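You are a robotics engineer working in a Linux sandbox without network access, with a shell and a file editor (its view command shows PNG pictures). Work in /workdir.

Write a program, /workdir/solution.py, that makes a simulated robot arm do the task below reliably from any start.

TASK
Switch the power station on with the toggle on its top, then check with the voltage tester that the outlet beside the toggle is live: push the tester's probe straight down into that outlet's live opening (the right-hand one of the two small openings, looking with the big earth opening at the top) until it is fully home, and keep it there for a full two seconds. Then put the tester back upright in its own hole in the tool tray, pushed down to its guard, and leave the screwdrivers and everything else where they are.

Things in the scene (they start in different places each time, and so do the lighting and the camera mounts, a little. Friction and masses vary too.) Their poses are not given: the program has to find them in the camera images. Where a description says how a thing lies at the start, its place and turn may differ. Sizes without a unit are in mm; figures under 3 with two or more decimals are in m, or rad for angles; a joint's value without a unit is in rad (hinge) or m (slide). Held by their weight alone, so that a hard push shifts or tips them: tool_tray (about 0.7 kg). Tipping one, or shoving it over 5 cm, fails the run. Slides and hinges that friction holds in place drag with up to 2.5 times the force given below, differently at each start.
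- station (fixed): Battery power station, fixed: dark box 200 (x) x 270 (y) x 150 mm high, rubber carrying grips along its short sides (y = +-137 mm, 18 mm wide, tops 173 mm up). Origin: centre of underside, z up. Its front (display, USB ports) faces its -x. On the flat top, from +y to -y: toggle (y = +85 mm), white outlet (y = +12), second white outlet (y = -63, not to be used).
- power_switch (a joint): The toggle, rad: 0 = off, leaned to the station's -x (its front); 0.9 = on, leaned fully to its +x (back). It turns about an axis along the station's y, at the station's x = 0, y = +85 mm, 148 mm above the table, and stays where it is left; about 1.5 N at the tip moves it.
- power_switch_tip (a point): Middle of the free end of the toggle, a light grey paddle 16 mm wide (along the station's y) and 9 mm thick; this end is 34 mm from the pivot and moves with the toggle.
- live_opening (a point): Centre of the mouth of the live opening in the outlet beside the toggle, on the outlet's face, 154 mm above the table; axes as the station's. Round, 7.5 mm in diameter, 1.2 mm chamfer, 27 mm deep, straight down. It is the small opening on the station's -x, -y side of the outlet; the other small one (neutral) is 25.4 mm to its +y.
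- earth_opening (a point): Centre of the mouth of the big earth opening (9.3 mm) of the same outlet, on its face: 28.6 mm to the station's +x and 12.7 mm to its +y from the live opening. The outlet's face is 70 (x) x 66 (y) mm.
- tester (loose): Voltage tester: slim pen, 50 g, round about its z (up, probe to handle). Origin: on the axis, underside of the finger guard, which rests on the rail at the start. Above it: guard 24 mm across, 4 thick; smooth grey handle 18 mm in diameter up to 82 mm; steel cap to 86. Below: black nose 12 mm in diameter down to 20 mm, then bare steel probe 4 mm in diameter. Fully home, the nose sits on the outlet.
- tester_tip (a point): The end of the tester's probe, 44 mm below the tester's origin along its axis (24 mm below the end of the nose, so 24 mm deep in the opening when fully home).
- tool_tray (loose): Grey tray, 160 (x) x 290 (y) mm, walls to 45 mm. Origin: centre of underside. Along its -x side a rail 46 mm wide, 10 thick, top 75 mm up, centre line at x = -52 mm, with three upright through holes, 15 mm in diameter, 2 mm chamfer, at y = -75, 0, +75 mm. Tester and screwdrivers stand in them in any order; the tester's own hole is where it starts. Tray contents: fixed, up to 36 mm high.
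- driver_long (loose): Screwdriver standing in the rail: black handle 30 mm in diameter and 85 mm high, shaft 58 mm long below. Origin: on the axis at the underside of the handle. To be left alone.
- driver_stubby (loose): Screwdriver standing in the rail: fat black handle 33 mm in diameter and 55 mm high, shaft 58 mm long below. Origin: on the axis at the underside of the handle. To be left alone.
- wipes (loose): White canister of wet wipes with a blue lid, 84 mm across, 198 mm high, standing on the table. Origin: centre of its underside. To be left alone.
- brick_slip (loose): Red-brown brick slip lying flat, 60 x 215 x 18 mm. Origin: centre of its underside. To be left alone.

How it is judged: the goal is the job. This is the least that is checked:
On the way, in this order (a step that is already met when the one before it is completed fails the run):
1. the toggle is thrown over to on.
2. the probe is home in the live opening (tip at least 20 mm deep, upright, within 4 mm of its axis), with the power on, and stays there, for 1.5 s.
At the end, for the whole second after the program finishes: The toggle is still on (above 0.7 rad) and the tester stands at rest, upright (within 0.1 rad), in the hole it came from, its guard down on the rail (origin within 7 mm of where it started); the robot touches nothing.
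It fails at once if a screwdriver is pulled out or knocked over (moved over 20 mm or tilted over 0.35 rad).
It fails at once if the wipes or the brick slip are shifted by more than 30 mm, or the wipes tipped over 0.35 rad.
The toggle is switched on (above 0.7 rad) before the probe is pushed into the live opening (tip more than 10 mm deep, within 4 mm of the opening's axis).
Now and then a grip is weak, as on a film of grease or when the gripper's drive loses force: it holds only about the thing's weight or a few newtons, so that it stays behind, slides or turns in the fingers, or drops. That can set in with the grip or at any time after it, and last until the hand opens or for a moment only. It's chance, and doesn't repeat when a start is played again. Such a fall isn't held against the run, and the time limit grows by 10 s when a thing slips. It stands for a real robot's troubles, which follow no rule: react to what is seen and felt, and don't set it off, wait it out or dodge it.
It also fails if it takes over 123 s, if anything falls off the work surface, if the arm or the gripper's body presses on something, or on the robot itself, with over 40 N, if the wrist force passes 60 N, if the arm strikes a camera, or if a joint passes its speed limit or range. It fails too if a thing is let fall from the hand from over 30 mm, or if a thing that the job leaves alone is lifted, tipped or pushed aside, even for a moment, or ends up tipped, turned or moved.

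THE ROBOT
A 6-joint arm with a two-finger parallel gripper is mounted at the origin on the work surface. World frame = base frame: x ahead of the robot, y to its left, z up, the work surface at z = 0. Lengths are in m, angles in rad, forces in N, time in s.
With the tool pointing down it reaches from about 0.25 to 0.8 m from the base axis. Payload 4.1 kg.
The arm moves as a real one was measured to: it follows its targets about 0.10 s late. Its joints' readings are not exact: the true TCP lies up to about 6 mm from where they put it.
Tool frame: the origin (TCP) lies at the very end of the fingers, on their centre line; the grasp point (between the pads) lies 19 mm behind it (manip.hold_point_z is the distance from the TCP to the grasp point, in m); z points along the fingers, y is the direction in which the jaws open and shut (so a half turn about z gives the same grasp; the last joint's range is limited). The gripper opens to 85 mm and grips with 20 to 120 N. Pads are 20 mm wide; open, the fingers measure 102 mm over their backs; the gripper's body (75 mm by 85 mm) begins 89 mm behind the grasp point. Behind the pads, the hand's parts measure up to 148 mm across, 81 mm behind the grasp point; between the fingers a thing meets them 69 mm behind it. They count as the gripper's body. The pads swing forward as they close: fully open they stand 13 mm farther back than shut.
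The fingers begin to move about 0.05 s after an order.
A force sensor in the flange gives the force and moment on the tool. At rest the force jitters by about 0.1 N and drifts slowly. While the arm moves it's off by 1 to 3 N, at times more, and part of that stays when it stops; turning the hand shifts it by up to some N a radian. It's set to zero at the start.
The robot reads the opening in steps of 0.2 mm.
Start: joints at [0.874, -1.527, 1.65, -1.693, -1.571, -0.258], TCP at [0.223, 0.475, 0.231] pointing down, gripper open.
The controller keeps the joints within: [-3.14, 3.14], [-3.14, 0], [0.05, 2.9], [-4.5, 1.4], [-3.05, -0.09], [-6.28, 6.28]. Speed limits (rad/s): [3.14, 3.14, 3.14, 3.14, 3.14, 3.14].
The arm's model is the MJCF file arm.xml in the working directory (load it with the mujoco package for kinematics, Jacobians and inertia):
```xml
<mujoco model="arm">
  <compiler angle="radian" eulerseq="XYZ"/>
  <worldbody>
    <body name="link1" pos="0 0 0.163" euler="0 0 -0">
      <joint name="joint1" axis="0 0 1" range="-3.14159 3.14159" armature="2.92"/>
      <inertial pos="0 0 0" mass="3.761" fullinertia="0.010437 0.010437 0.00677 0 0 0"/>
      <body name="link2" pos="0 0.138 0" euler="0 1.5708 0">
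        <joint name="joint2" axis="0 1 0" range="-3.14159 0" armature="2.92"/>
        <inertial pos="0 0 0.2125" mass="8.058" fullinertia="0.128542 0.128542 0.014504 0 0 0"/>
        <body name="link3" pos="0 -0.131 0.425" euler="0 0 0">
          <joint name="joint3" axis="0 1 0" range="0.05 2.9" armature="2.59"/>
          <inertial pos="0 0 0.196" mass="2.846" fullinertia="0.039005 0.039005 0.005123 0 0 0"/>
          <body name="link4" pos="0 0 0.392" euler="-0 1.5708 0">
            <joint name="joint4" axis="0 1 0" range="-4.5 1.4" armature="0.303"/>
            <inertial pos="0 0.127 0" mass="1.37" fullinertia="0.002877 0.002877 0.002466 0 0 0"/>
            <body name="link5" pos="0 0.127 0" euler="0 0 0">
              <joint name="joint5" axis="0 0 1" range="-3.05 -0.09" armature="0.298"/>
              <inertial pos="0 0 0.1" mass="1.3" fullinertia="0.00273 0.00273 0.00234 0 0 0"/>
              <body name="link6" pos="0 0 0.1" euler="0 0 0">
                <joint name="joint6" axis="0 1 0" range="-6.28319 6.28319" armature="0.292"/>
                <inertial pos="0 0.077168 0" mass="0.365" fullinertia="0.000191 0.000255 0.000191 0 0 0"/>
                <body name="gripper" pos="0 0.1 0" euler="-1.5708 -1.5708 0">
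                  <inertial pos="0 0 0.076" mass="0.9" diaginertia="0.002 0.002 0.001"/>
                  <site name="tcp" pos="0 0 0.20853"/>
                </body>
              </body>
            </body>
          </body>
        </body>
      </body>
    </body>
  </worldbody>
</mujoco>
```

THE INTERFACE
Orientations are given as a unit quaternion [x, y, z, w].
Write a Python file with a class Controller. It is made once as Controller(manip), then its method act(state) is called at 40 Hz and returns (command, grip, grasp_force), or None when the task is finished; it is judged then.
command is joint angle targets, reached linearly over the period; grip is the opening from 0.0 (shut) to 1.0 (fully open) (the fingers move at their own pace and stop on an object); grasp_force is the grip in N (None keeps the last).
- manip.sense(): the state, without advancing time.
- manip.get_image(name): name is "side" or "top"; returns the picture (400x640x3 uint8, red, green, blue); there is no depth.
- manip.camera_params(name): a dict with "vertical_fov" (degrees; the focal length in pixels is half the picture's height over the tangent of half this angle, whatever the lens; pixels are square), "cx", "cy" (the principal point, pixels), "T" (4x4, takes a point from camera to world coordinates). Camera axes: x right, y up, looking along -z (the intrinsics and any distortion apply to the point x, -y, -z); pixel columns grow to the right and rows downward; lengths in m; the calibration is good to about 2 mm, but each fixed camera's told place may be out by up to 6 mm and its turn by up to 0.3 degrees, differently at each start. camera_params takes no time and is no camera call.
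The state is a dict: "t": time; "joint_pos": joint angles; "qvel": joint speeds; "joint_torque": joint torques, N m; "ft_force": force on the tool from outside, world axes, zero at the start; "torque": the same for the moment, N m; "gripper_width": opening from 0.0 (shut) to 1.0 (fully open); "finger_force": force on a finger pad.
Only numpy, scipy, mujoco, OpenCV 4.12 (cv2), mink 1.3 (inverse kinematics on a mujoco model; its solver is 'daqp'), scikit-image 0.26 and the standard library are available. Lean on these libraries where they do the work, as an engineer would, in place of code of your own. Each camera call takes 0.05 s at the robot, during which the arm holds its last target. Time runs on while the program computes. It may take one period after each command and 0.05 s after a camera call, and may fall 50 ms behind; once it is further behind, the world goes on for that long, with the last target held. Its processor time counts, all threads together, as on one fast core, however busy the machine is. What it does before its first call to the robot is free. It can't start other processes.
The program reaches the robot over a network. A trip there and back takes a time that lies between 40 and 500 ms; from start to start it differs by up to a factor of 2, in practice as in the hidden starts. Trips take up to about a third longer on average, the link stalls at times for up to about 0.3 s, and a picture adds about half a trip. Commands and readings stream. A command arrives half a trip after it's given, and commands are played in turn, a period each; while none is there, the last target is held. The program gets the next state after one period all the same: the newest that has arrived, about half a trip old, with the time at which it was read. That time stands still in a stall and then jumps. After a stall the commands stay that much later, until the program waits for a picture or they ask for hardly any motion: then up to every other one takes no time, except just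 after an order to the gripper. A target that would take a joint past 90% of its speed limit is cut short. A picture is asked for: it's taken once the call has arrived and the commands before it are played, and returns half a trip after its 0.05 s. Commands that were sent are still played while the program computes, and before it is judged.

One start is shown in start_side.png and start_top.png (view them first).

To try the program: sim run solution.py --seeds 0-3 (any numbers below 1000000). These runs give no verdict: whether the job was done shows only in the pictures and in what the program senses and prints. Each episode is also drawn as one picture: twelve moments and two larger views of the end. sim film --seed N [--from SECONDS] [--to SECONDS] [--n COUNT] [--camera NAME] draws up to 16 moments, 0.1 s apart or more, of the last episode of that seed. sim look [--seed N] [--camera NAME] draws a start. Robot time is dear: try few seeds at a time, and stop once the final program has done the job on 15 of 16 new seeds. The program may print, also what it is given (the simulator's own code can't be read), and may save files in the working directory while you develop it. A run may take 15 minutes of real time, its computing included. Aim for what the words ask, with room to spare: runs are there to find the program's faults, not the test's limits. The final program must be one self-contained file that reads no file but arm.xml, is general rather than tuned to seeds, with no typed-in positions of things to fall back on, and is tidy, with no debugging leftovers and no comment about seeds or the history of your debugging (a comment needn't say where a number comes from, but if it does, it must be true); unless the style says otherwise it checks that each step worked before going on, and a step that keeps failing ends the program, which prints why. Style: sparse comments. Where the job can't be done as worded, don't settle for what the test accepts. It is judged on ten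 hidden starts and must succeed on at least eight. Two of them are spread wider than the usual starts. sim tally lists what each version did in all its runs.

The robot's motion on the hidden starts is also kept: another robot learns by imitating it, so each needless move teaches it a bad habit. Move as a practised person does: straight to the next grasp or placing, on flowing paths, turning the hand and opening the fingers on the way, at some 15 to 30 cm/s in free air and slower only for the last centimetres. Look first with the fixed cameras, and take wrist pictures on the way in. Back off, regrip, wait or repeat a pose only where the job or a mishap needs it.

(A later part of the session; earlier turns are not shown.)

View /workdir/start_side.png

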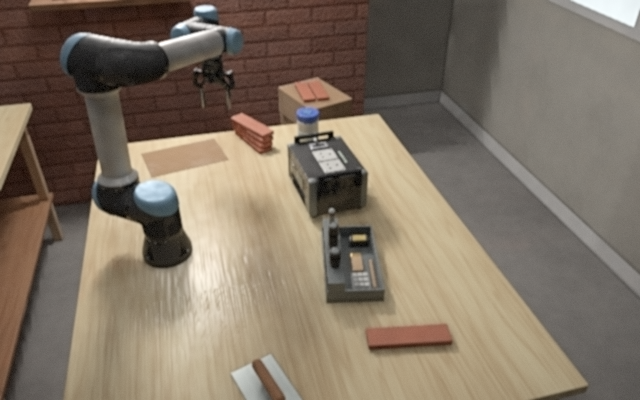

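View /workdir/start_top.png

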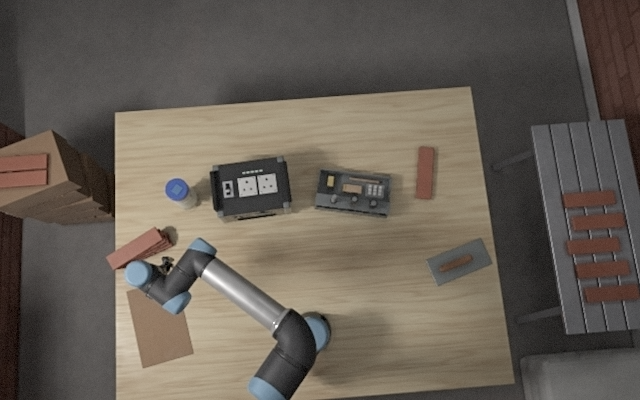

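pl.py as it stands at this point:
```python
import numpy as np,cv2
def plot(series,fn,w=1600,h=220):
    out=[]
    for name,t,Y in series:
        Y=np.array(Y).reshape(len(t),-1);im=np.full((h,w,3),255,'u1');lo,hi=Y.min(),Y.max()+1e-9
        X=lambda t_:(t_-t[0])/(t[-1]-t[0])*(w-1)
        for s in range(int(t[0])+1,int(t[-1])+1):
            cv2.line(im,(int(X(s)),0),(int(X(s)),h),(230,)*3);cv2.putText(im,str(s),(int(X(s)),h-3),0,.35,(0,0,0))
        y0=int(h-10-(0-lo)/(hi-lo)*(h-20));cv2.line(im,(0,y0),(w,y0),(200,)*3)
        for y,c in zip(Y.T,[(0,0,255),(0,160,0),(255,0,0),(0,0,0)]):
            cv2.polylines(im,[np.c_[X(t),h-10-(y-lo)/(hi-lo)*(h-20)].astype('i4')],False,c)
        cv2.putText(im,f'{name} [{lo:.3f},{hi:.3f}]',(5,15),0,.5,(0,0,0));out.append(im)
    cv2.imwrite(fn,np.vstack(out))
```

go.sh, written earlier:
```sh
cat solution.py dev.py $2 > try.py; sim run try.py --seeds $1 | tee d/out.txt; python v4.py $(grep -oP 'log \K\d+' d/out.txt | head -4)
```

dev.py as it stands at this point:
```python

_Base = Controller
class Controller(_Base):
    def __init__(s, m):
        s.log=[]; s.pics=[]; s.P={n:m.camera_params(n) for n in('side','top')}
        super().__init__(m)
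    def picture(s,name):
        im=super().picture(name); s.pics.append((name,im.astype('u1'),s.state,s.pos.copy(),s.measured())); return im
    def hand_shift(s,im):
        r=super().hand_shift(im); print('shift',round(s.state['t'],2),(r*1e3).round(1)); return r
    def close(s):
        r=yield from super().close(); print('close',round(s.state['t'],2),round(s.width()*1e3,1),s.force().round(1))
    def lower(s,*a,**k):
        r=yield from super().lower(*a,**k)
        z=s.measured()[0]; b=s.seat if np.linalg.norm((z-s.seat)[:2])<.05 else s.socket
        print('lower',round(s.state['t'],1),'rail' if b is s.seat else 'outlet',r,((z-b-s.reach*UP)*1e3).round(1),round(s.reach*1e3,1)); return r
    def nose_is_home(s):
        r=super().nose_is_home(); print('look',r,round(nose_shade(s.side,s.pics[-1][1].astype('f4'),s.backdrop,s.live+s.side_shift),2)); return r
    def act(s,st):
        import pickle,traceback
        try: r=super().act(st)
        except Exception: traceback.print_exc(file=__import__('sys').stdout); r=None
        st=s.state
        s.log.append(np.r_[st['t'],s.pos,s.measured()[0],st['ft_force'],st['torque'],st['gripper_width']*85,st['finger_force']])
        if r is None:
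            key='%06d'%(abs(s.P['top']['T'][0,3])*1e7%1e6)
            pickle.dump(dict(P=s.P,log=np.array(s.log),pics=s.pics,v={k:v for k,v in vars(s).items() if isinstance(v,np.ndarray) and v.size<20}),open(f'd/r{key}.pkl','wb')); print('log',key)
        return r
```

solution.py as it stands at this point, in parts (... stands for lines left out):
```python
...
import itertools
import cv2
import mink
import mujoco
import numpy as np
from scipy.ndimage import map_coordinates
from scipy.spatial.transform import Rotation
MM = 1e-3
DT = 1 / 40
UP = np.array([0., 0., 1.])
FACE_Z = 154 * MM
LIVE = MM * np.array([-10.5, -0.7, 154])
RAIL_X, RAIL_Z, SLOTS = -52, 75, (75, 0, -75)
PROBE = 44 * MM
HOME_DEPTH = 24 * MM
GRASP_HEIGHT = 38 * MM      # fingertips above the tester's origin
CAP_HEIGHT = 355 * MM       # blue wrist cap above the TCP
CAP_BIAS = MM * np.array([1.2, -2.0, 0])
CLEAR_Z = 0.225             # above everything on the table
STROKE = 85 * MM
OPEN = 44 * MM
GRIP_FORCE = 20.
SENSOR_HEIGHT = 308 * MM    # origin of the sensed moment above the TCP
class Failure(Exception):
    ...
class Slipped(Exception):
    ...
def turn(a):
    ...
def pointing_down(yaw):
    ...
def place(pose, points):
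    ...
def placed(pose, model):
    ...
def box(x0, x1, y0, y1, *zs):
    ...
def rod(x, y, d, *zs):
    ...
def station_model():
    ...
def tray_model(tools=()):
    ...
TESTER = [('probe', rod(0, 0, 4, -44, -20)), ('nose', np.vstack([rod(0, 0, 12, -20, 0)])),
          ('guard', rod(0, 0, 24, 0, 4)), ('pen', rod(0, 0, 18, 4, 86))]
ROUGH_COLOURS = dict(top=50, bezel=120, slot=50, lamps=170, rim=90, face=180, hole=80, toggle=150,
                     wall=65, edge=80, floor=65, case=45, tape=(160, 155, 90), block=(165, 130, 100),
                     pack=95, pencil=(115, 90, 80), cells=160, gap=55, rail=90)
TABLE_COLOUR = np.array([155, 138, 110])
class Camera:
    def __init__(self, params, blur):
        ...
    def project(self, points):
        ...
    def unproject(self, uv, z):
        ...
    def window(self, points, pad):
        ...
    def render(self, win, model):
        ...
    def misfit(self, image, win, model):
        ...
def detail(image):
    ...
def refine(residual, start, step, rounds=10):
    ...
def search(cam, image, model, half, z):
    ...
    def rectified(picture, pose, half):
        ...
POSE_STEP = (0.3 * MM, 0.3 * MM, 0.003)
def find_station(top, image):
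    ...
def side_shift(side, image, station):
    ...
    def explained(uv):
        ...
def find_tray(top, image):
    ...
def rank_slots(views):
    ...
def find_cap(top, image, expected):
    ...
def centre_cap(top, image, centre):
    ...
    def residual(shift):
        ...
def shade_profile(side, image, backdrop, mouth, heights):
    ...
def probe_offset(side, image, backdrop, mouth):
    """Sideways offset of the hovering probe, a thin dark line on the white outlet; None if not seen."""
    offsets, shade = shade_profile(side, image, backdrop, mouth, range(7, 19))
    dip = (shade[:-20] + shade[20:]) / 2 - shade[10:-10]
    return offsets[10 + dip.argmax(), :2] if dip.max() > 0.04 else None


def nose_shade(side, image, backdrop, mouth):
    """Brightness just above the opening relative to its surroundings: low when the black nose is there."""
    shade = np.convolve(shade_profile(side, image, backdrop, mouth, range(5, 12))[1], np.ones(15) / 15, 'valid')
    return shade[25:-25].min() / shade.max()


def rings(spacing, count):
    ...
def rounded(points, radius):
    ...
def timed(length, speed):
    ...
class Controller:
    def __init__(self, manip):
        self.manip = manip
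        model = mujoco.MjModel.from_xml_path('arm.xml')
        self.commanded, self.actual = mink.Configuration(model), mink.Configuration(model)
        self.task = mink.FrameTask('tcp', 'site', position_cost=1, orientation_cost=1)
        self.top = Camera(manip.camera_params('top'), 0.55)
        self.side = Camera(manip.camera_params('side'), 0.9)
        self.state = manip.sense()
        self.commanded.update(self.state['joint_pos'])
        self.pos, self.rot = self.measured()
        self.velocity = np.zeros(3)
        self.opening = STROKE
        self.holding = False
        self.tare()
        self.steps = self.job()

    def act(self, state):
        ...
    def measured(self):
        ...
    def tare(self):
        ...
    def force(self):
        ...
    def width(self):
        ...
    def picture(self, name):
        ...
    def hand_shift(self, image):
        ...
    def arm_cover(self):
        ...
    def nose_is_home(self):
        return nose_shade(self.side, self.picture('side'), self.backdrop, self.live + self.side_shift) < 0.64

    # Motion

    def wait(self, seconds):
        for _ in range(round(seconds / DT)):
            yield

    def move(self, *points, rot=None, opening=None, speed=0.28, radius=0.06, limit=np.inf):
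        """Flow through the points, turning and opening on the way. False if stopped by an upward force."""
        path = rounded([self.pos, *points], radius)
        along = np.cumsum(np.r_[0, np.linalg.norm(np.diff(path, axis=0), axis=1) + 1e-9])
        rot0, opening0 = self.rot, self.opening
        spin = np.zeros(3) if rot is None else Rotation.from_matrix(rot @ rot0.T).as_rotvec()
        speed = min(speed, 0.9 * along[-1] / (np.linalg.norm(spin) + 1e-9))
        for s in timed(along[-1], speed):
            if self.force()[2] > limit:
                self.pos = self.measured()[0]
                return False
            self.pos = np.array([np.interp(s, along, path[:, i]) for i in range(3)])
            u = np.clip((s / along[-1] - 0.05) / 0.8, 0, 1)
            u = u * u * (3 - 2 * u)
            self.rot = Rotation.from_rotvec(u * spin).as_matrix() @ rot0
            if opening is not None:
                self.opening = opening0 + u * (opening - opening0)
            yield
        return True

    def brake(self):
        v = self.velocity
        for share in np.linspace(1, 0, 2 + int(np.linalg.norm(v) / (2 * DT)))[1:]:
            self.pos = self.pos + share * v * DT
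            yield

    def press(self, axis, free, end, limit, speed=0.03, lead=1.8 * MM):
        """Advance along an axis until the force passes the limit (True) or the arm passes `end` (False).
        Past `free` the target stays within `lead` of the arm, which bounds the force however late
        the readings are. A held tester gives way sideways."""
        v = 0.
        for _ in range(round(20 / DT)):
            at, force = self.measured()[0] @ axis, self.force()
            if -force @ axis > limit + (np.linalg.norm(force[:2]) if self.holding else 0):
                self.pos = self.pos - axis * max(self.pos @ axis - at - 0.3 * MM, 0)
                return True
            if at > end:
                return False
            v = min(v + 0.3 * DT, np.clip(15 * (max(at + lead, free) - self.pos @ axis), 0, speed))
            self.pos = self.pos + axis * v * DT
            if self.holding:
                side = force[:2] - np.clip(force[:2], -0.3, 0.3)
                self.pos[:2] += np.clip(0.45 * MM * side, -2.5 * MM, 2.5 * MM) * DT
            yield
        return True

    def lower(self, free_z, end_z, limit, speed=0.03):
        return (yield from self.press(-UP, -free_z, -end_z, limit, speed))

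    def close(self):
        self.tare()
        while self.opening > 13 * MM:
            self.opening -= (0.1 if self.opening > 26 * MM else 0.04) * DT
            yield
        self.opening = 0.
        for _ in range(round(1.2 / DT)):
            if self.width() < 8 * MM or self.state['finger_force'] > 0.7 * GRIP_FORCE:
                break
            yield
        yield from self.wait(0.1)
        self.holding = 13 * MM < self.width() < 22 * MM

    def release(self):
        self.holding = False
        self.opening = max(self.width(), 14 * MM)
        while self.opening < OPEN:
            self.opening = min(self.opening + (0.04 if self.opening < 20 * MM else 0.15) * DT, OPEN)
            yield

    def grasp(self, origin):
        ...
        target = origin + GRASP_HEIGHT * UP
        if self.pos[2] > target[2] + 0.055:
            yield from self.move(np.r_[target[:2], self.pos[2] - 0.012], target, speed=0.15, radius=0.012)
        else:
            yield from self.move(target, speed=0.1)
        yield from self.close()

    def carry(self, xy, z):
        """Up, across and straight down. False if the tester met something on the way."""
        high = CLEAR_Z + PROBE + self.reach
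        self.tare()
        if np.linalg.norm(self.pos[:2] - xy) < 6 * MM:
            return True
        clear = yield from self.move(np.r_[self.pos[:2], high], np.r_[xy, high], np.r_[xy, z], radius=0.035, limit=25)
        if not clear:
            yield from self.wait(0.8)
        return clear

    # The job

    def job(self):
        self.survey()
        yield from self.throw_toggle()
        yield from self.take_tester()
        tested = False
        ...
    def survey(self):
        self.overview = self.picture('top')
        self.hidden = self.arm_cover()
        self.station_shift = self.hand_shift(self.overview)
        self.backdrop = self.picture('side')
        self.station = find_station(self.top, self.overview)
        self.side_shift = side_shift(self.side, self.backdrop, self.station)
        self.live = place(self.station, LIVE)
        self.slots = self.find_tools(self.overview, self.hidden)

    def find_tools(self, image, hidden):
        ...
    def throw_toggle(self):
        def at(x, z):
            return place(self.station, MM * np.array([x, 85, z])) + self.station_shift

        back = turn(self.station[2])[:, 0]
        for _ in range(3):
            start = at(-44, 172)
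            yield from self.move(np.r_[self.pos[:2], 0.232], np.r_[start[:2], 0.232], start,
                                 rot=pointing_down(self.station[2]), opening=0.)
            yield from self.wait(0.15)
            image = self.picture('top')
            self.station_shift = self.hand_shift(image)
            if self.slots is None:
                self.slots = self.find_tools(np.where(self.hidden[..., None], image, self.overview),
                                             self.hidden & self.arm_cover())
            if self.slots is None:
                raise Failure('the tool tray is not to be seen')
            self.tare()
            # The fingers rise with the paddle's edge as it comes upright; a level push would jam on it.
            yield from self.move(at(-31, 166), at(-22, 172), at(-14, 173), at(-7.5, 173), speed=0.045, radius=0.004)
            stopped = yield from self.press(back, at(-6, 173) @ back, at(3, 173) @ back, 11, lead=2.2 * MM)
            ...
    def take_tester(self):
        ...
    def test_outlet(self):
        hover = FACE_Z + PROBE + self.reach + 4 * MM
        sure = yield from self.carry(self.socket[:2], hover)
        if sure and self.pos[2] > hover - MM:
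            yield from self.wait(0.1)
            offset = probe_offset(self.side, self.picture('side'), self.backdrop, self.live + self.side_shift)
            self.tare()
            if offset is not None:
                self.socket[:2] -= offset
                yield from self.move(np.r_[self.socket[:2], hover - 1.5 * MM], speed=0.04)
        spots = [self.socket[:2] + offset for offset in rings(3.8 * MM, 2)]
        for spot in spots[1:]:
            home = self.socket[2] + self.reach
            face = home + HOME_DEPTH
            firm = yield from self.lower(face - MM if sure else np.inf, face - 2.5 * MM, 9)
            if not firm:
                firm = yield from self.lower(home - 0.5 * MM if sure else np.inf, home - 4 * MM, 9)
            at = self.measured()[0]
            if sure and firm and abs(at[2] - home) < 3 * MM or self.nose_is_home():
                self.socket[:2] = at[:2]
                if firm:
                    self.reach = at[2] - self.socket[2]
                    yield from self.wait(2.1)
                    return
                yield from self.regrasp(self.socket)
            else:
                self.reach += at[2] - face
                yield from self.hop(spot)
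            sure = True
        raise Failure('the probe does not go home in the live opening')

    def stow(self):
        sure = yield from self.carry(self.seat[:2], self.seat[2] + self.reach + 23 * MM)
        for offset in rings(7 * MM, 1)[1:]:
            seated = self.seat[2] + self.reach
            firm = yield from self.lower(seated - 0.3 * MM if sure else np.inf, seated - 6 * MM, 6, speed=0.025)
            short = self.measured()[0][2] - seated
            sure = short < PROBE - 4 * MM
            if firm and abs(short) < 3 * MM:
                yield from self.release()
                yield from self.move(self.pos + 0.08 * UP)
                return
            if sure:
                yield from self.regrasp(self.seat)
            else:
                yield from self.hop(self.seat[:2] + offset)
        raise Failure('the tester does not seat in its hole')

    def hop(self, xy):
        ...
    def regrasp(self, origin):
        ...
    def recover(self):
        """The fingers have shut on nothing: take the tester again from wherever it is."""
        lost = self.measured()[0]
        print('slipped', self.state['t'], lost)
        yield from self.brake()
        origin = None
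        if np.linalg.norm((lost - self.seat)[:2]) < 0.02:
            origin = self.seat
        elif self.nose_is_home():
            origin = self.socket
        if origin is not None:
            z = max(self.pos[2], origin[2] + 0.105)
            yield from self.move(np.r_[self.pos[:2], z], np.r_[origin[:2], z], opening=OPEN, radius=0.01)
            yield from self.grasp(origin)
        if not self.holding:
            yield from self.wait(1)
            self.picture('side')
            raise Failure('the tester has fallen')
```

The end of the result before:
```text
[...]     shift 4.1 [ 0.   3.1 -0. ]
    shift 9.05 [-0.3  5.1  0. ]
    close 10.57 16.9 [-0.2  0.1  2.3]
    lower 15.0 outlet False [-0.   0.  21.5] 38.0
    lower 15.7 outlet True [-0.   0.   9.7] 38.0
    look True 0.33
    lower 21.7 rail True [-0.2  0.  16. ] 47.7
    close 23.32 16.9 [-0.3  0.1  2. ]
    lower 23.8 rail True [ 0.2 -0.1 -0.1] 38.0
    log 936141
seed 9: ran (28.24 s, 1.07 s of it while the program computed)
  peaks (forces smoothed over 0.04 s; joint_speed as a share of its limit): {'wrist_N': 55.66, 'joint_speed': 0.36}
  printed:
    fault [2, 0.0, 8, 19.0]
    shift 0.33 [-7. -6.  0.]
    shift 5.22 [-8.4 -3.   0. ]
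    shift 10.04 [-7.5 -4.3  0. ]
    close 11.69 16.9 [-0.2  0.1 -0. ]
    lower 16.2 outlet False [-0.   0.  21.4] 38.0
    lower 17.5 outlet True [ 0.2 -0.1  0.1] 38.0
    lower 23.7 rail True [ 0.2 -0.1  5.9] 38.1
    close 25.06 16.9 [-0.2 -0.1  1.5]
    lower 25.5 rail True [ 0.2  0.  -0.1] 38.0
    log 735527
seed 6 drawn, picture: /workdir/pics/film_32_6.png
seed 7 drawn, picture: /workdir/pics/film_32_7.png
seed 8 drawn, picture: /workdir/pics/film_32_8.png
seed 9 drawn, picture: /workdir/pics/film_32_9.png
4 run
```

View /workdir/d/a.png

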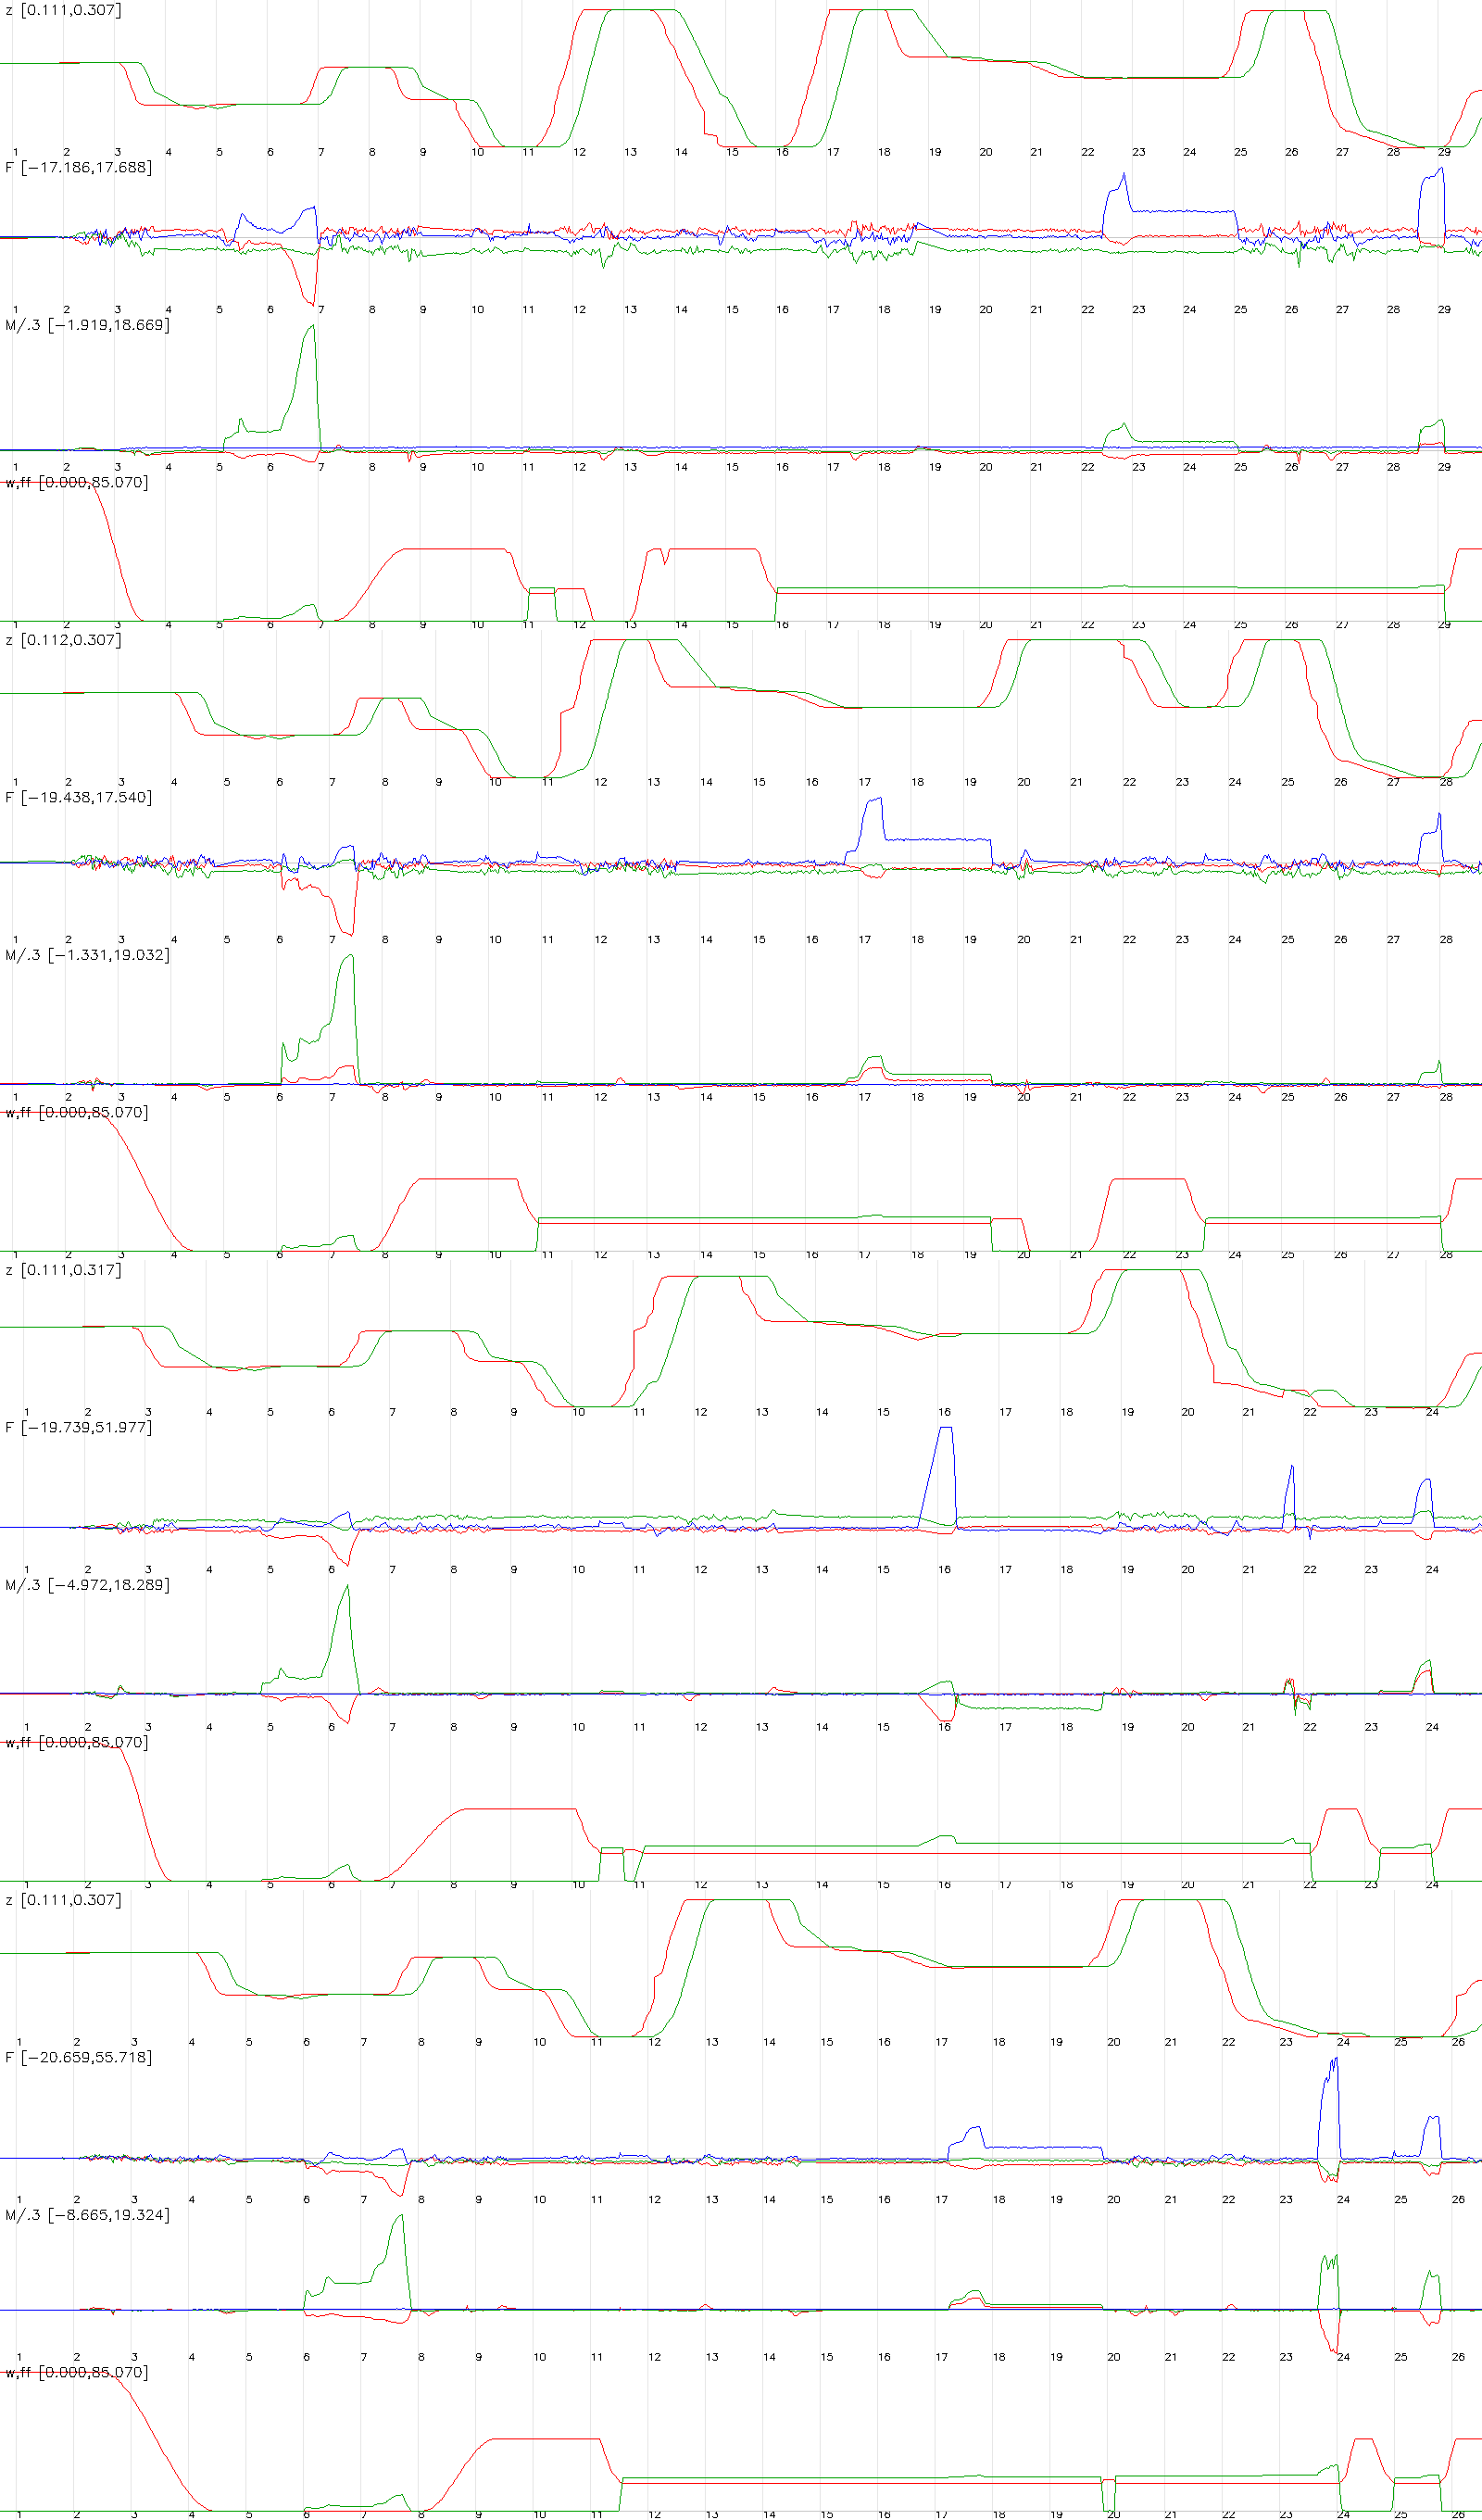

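```bash
cd /workdir; cat > t12.py <<'E'
import pickle,glob
from solution import *
from pl import plot
R=[]
for key in ['936141','735527','000655','701484']:
    L=pickle.load(open(f'd/r{key}.pkl','rb'))['log'];L=L[(L[:,0]>10)&(L[:,0]<26)]
    R+=[('ff',L[:,0],L[:,14].clip(19.5,23)),('w',L[:,0],L[:,13].clip(16,18))]
plot(R,'d/a.png',h=130)
for f in sorted(glob.glob('d/r*.pkl')):
    D=pickle.load(open(f,'rb'));side=Camera(D['P']['side'],.9);v=D['v'];bg=D['pics'][1][1].astype('f4')
    for n,im,st,pos,(p,Rm) in D['pics'][2:]:
        if n=='side' and np.linalg.norm((p-v['live'])[:2])<.03 and .21<p[2]<.25:
            o=[]
            for h in range(6,31,3):
                sh=np.convolve(shade_profile(side,im.astype('f4'),bg,v['live']+v['side_shift'],range(h-1,h+2))[1],np.ones(15)/15,'valid');o.append(sh[25:-25].min()/sh.max())
            print(f,v['station'][2].round(2),round((p[2]-.236)*1e3),np.round(o,2))
E
python t12.py
```

View /workdir/d/a.png

```text
d/r000655.pkl -0.21 4 [0.86 0.85 0.87 0.9  0.91 0.9  0.89 0.87 0.82]
d/r000655.pkl -0.21 -24 [0.53 0.52 0.52 0.51 0.49 0.5  0.53 0.62 0.76]
d/r009418.pkl -0.07 4 [0.81 0.78 0.77 0.77 0.78 0.8  0.8  0.78 0.72]
d/r613932.pkl -0.16 4 [0.87 0.85 0.82 0.79 0.78 0.78 0.73 0.62 0.52]
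d/r622979.pkl 0.27 12 [0.97 0.94 0.89 0.84 0.8  0.79 0.8  0.79 0.76]
d/r622979.pkl 0.27 -25 [0.36 0.35 0.32 0.3  0.3  0.31 0.36 0.39 0.4 ]
d/r648460.pkl -0.26 -24 [0.47 0.46 0.47 0.46 0.41 0.39 0.45 0.55 0.63]
d/r648460.pkl -0.26 -9 [0.82 0.82 0.78 0.68 0.56 0.47 0.44 0.45 0.45]
d/r701484.pkl -0.28 4 [0.95 0.91 0.89 0.88 0.87 0.87 0.85 0.78 0.65]
d/r701484.pkl -0.28 -25 [0.53 0.52 0.51 0.49 0.46 0.45 0.47 0.51 0.53]
d/r735527.pkl 0.17 4 [0.94 0.98 0.99 0.99 0.98 0.99 0.95 0.84 0.68]
d/r735647.pkl -0.25 -25 [0.43 0.4  0.43 0.49 0.53 0.51 0.48 0.49 0.52]
d/r735647.pkl -0.25 -9 [0.83 0.83 0.8  0.73 0.62 0.52 0.47 0.46 0.46]
d/r740675.pkl -0.13 -2 [0.82 0.82 0.82 0.78 0.65 0.49 0.38 0.33 0.32]
d/r740675.pkl -0.13 3 [0.87 0.85 0.83 0.83 0.82 0.8  0.74 0.63 0.49]
d/r740675.pkl -0.13 -24 [0.33 0.33 0.31 0.3  0.33 0.36 0.39 0.4  0.41]
d/r740675.pkl -0.13 -8 [0.83 0.79 0.7  0.58 0.45 0.37 0.37 0.37 0.36]
d/r806928.pkl -0.3 12 [0.98 0.98 0.95 0.91 0.88 0.88 0.9  0.94 0.91]
d/r806928.pkl -0.3 -24 [0.45 0.43 0.43 0.39 0.33 0.33 0.4  0.53 0.64]
d/r876459.pkl 0.05 -1 [0.82 0.82 0.81 0.76 0.65 0.5  0.39 0.34 0.32]
d/r876459.pkl 0.05 -1 [0.82 0.83 0.85 0.85 0.79 0.65 0.5  0.4  0.35]
d/r876459.pkl 0.05 -24 [0.33 0.3  0.28 0.27 0.32 0.37 0.4  0.41 0.42]
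d/r876459.pkl 0.05 -8 [0.76 0.71 0.61 0.47 0.36 0.33 0.33 0.33 0.32]
d/r936141.pkl 0.17 4 [0.72 0.7  0.68 0.63 0.55 0.46 0.4  0.39 0.45]
d/r936141.pkl 0.17 -19 [0.35 0.31 0.28 0.26 0.27 0.29 0.35 0.41 0.53]
Traceback (most recent call last):
  File "/workdir/t12.py", line 10, in <module>
    D=pickle.load(open(f,'rb'));side=Camera(D['P']['side'],.9);v=D['v'];bg=D['pics'][1][1].astype('f4')
                                            ~^^^^^
TypeError: list indices must be integers or slices, not str
```

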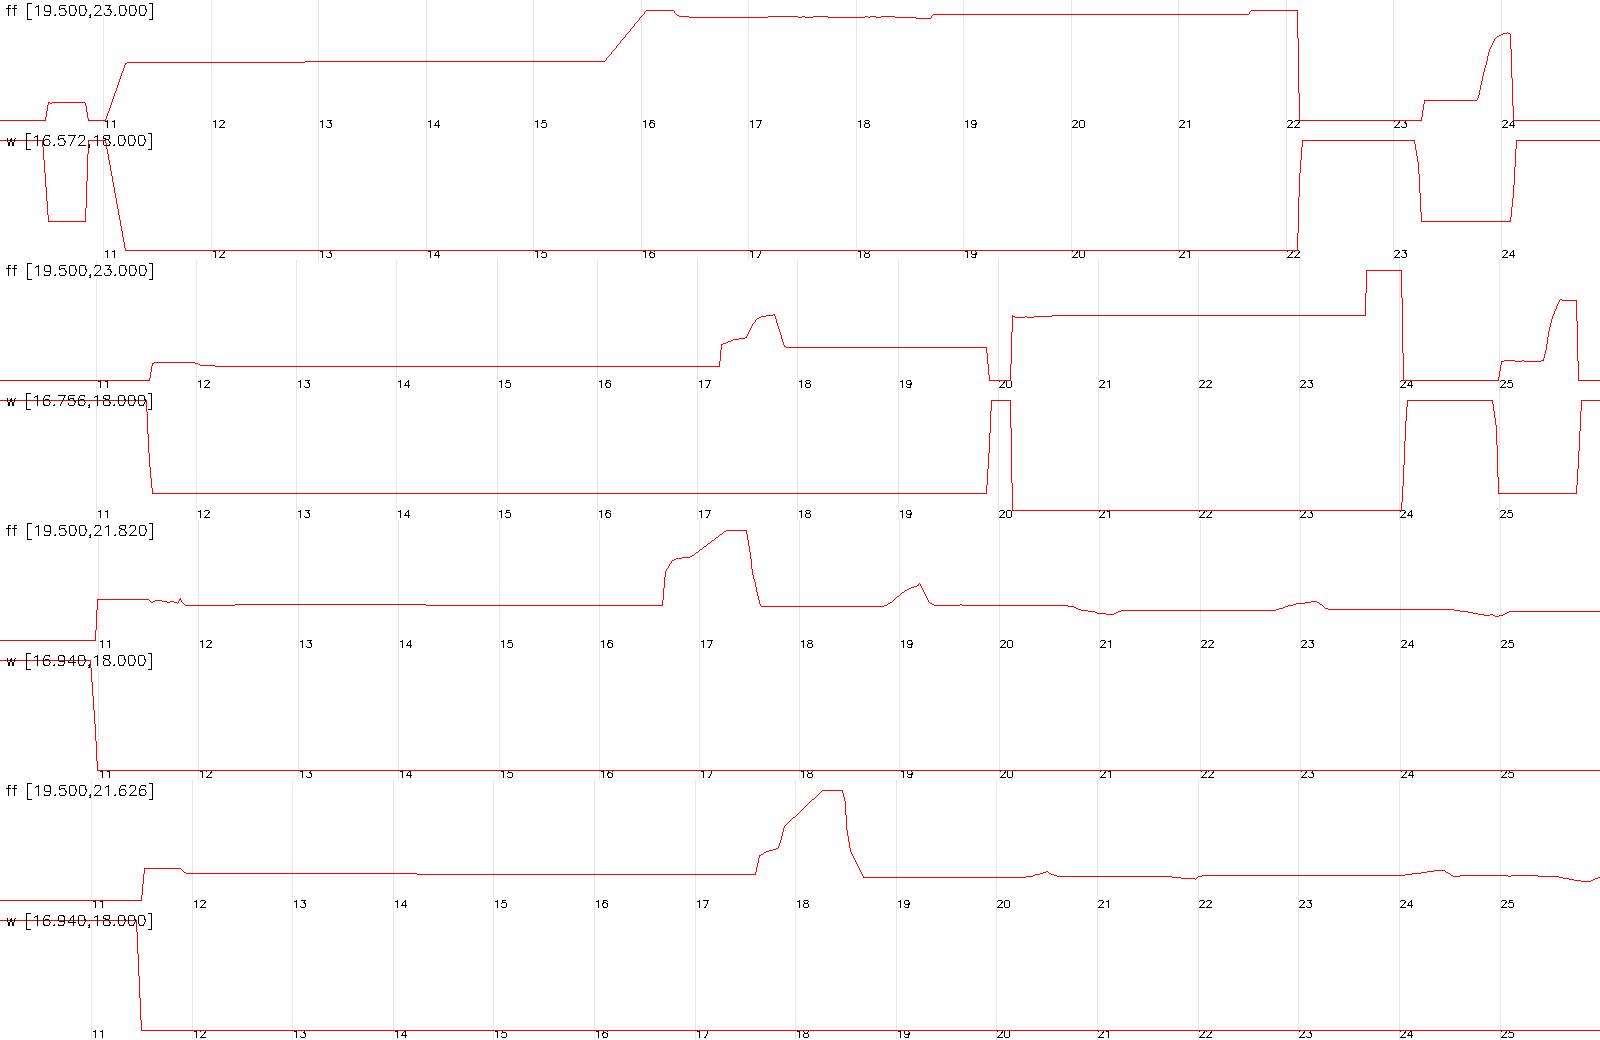

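```bash
cd /workdir; python - <<'E'
s=open('solution.py').read()
def rep(a,b):
    global s
    assert s.count(a)==1,a
    s=s.replace(a,b)
def between(a,b,new):
    global s
    i=s.index(a);j=s.index(b,i) if b else len(s);s=s[:i]+new+s[j:]
between("def nose_shade","def rings",'''def nose_shade(side, image, backdrop, mouth, heights):
    """Brightness above the opening relative to its surroundings: low where the black nose is."""
    shade = np.convolve(shade_profile(side, image, backdrop, mouth, heights)[1], np.ones(15) / 15, 'valid')
    return shade[25:-25].min() / shade.max()


''')
rep("""        return nose_shade(self.side, self.picture('side'), self.backdrop, self.live + self.side_shift) < 0.64
""","""        return nose_shade(self.side, self.picture('side'), self.backdrop, self.mouth, range(5, 12)) < 0.64

    def has_slid(self):
        \"\"\"The pads press a little harder once the handle has slid towards their ends.\"\"\"
        return self.state['finger_force'] > self.pad_force + 0.7
""")
rep("        self.live = place(self.station, LIVE)\n","        self.live = place(self.station, LIVE)\n        self.mouth = self.live + self.side_shift\n")
rep("""radius=0.06, limit=np.inf):
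        \"\"\"Flow through the points, turning and opening on the way. False if stopped by an upward force.\"\"\"""","""radius=0.06, unless=None):
        \"\"\"Flow through the points, turning and opening on the way. False if `unless` cut it short.\"\"\"""")
rep("""            if self.force()[2] > limit:
                self.pos = self.measured()[0]
                return False""","""            if unless and unless():
                yield from self.brake()
                return False""")
rep("""    def lower(self, free_z, end_z, limit, speed=0.03):
        return (yield from self.press(-UP, -free_z, -end_z, limit, speed))""","""    def lower(self, free_z, end_z, limit):
        \"\"\"Press down; with no height known to be free (None), feel all the way.\"\"\"
        if free_z is None:
            return (yield from self.press(-UP, -np.inf, -end_z, limit, lead=3 * MM))
        return (yield from self.press(-UP, -free_z, -end_z, limit))""")
rep("speed=0.03, lead=1.8 * MM):","lead=2.2 * MM):");rep(", 0, speed))",", 0, 0.03))");rep("@ back, 11, lead=2.2 * MM)","@ back, 11)")
rep("round(20 / DT)","round(25 / DT)")
rep("        self.holding = 13 * MM < self.width() < 22 * MM\n","        self.holding = 13 * MM < self.width() < 22 * MM\n        self.pad_force = max(self.state['finger_force'], GRIP_FORCE)\n")
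rep("self.opening = max(self.width(), 14 * MM)","self.opening = self.opening or max(self.width(), 14 * MM)")
between("    def carry(self","    # The job",'''    def carry(self, xy, z):
        """Up, across and straight down to z. False if it stopped higher because the tester has slid."""
        high = CLEAR_Z + PROBE + self.reach
        self.tare()
        if np.linalg.norm(self.pos[:2] - xy) < 6 * MM:
            return True
        if (yield from self.move(np.r_[self.pos[:2], high], np.r_[xy, high], np.r_[xy, z], radius=0.035,
                                 unless=lambda: self.velocity[2] < -0.01 and self.has_slid())):
            return True
        yield from self.move(np.r_[xy, z + 0.042], speed=0.15)
        return False

''')
rep("""            offset = probe_offset(self.side, self.picture('side'), self.backdrop, self.live + self.side_shift)
            self.tare()
            if offset is not None:""","""            view = self.side, self.picture('side'), self.backdrop, self.mouth
            offset, sure = probe_offset(*view), nose_shade(*view, range(16, 21)) > 0.66
            self.tare()
            if sure and offset is not None:""")
rep("face - MM if sure else np.inf","face - MM if sure else None");rep("home - 0.5 * MM if sure else np.inf","home + 1.5 * MM if sure else None")
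rep("seated - 0.3 * MM if sure else np.inf, seated - 6 * MM, 6, speed=0.025)","seated + 1.5 * MM if sure else None, seated - 6 * MM, 6)")
rep("""            yield from self.wait(1)
            self.picture('side')
""","""            yield from self.move(np.r_[self.pos[:2], 0.3], np.r_[self.rest[0][:2], 0.3], self.rest[0], rot=self.rest[1], opening=STROKE)
            yield from self.wait(0.3)
            self.picture('top')
            self.picture('side')
""")
rep("        self.velocity = np.zeros(3)\n","        self.rest = self.measured()\n        self.velocity = np.zeros(3)\n")
open('solution.py','w').write(s)
d=open('dev.py').read()
d=d.replace("s.live+s.side_shift),2)","s.mouth,range(5,12)),2)")
open('dev.py','w').write(d)
E
cat > faults.json <<'E'
{"009418":[1,1.2,12,19.5],"613932":[1,1.5,12,19.5],"936141":[2,0.8,12,19.5],"735527":[1,0.95,12,19.5],"000655":[2,1.4,12,19.5],"701484":[1,2.4,12,19.5]}
E
bash go.sh 6-11 inj.py | grep -v shift
cat > v5.py <<'E'
import pickle,sys
from solution import *
V=[]
for key in sys.argv[1:]:
    D=pickle.load(open(f'd/r{key}.pkl','rb'));t=[p[1] for p in D['pics'] if p[0]=='top'];s=[p[1] for p in D['pics'] if p[0]=='side']
    V.append(np.hstack([cv2.resize(x[:,:,::-1],None,fx=2.4,fy=2.4,interpolation=cv2.INTER_CUBIC) for x in(t[-1][120:260,170:450],cv2.absdiff(t[-1],t[0])[120:260,170:450]*3,s[-1][150:290,270:440])]))
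cv2.imwrite('d/c.png',np.vstack(V))
E
python v5.py 009418 613932 936141 735527 000655 701484
```

View /workdir/d/c.png

```text
seed 6: ran (19.0 s, 1.11 s of it while the program computed)
  peaks (forces smoothed over 0.04 s; joint_speed as a share of its limit): {'wrist_N': 19.61, 'joint_speed': 0.35}
  printed:
    fault [1, 1.2, 12, 19.5]
    close 11.28 16.9 [-0.1  0.   3.1]
    slipped 13.3083 [0.58463942 0.02774459 0.30703557]
    look False 0.97
    Stopped: the tester has fallen
    log 009418
seed 7: ran (20.18 s, 1.11 s of it while the program computed)
  peaks (forces smoothed over 0.04 s; joint_speed as a share of its limit): {'wrist_N': 18.54, 'joint_speed': 0.24}
  printed:
    fault [1, 1.5, 12, 19.5]
    close 11.05 16.9 [-0.1 -0.1  1.4]
    slipped 13.475 [ 0.52061539 -0.11191742  0.30706858]
    look False 0.66
    Stopped: the tester has fallen
    log 613932
seed 8: ran (28.53 s, 1.02 s of it while the program computed)
  peaks (forces smoothed over 0.04 s; joint_speed as a share of its limit): {'wrist_N': 19.94, 'joint_speed': 0.3}
  printed:
    fault [2, 0.8, 12, 19.5]
    close 10.52 16.9 [-0.3 -0.   1. ]
    lower 14.9 outlet False [-0.   0.  21.3] 38.0
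    lower 16.3 outlet True [0.3 0.  0.6] 38.0
    slipped 19.8333 [0.48169308 0.05899966 0.30764224]
    look True 0.54
    close 23.84 0.0 [ 0.  -0.  -0.1]
    Stopped: the tester has fallen
    log 936141
seed 9: ran (19.1 s, 1.12 s of it while the program computed)
  peaks (forces smoothed over 0.04 s; joint_speed as a share of its limit): {'wrist_N': 16.95, 'joint_speed': 0.36}
  printed:
    fault [1, 0.95, 12, 19.5]
    close 11.53 16.9 [-0.   0.1  1.3]
    slipped 13.2583 [0.48077212 0.14257819 0.30709493]
    look False 1.0
    Stopped: the tester has fallen
    log 735527
seed 10: ran (30.32 s, 0.88 s of it while the program computed)
  peaks (forces smoothed over 0.04 s; joint_speed as a share of its limit): {'wrist_N': 19.11, 'joint_speed': 0.37}
  printed:
    fault [2, 1.4, 12, 19.5]
    close 11.04 16.9 [-0.4 -2.1 -0.4]
    lower 15.6 outlet False [-0.   0.  21.5] 38.0
    lower 17.0 outlet True [ 0.3 -0.   0.5] 38.0
    slipped 21.1333 [ 0.47508903 -0.13621204  0.30751603]
    look True 0.42
    close 25.34 0.0 [ 0.  -0.  -0.1]
    Stopped: the tester has fallen
    log 000655
seed 11: ran (19.74 s, 1.07 s of it while the program computed)
  peaks (forces smoothed over 0.04 s; joint_speed as a share of its limit): {'wrist_N': 17.17, 'joint_speed': 0.4}
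  printed:
    fault [1, 2.4, 12, 19.5]
    close 11.62 16.9 [-0.2  0.   2.2]
    slipped 14.7 [0.49785372 0.18494191 0.2995996 ]
    look False 0.79
    Stopped: the tester has fallen
    log 701484
seed 6 drawn, picture: /workdir/pics/film_38_6.png
seed 7 drawn, picture: /workdir/pics/film_38_7.png
seed 8 drawn, picture: /workdir/pics/film_38_8.png
seed 9 drawn, picture: /workdir/pics/film_38_9.png
seed 10 drawn, picture: /workdir/pics/film_38_10.png
seed 11 drawn, picture: /workdir/pics/film_38_11.png
6 run
```

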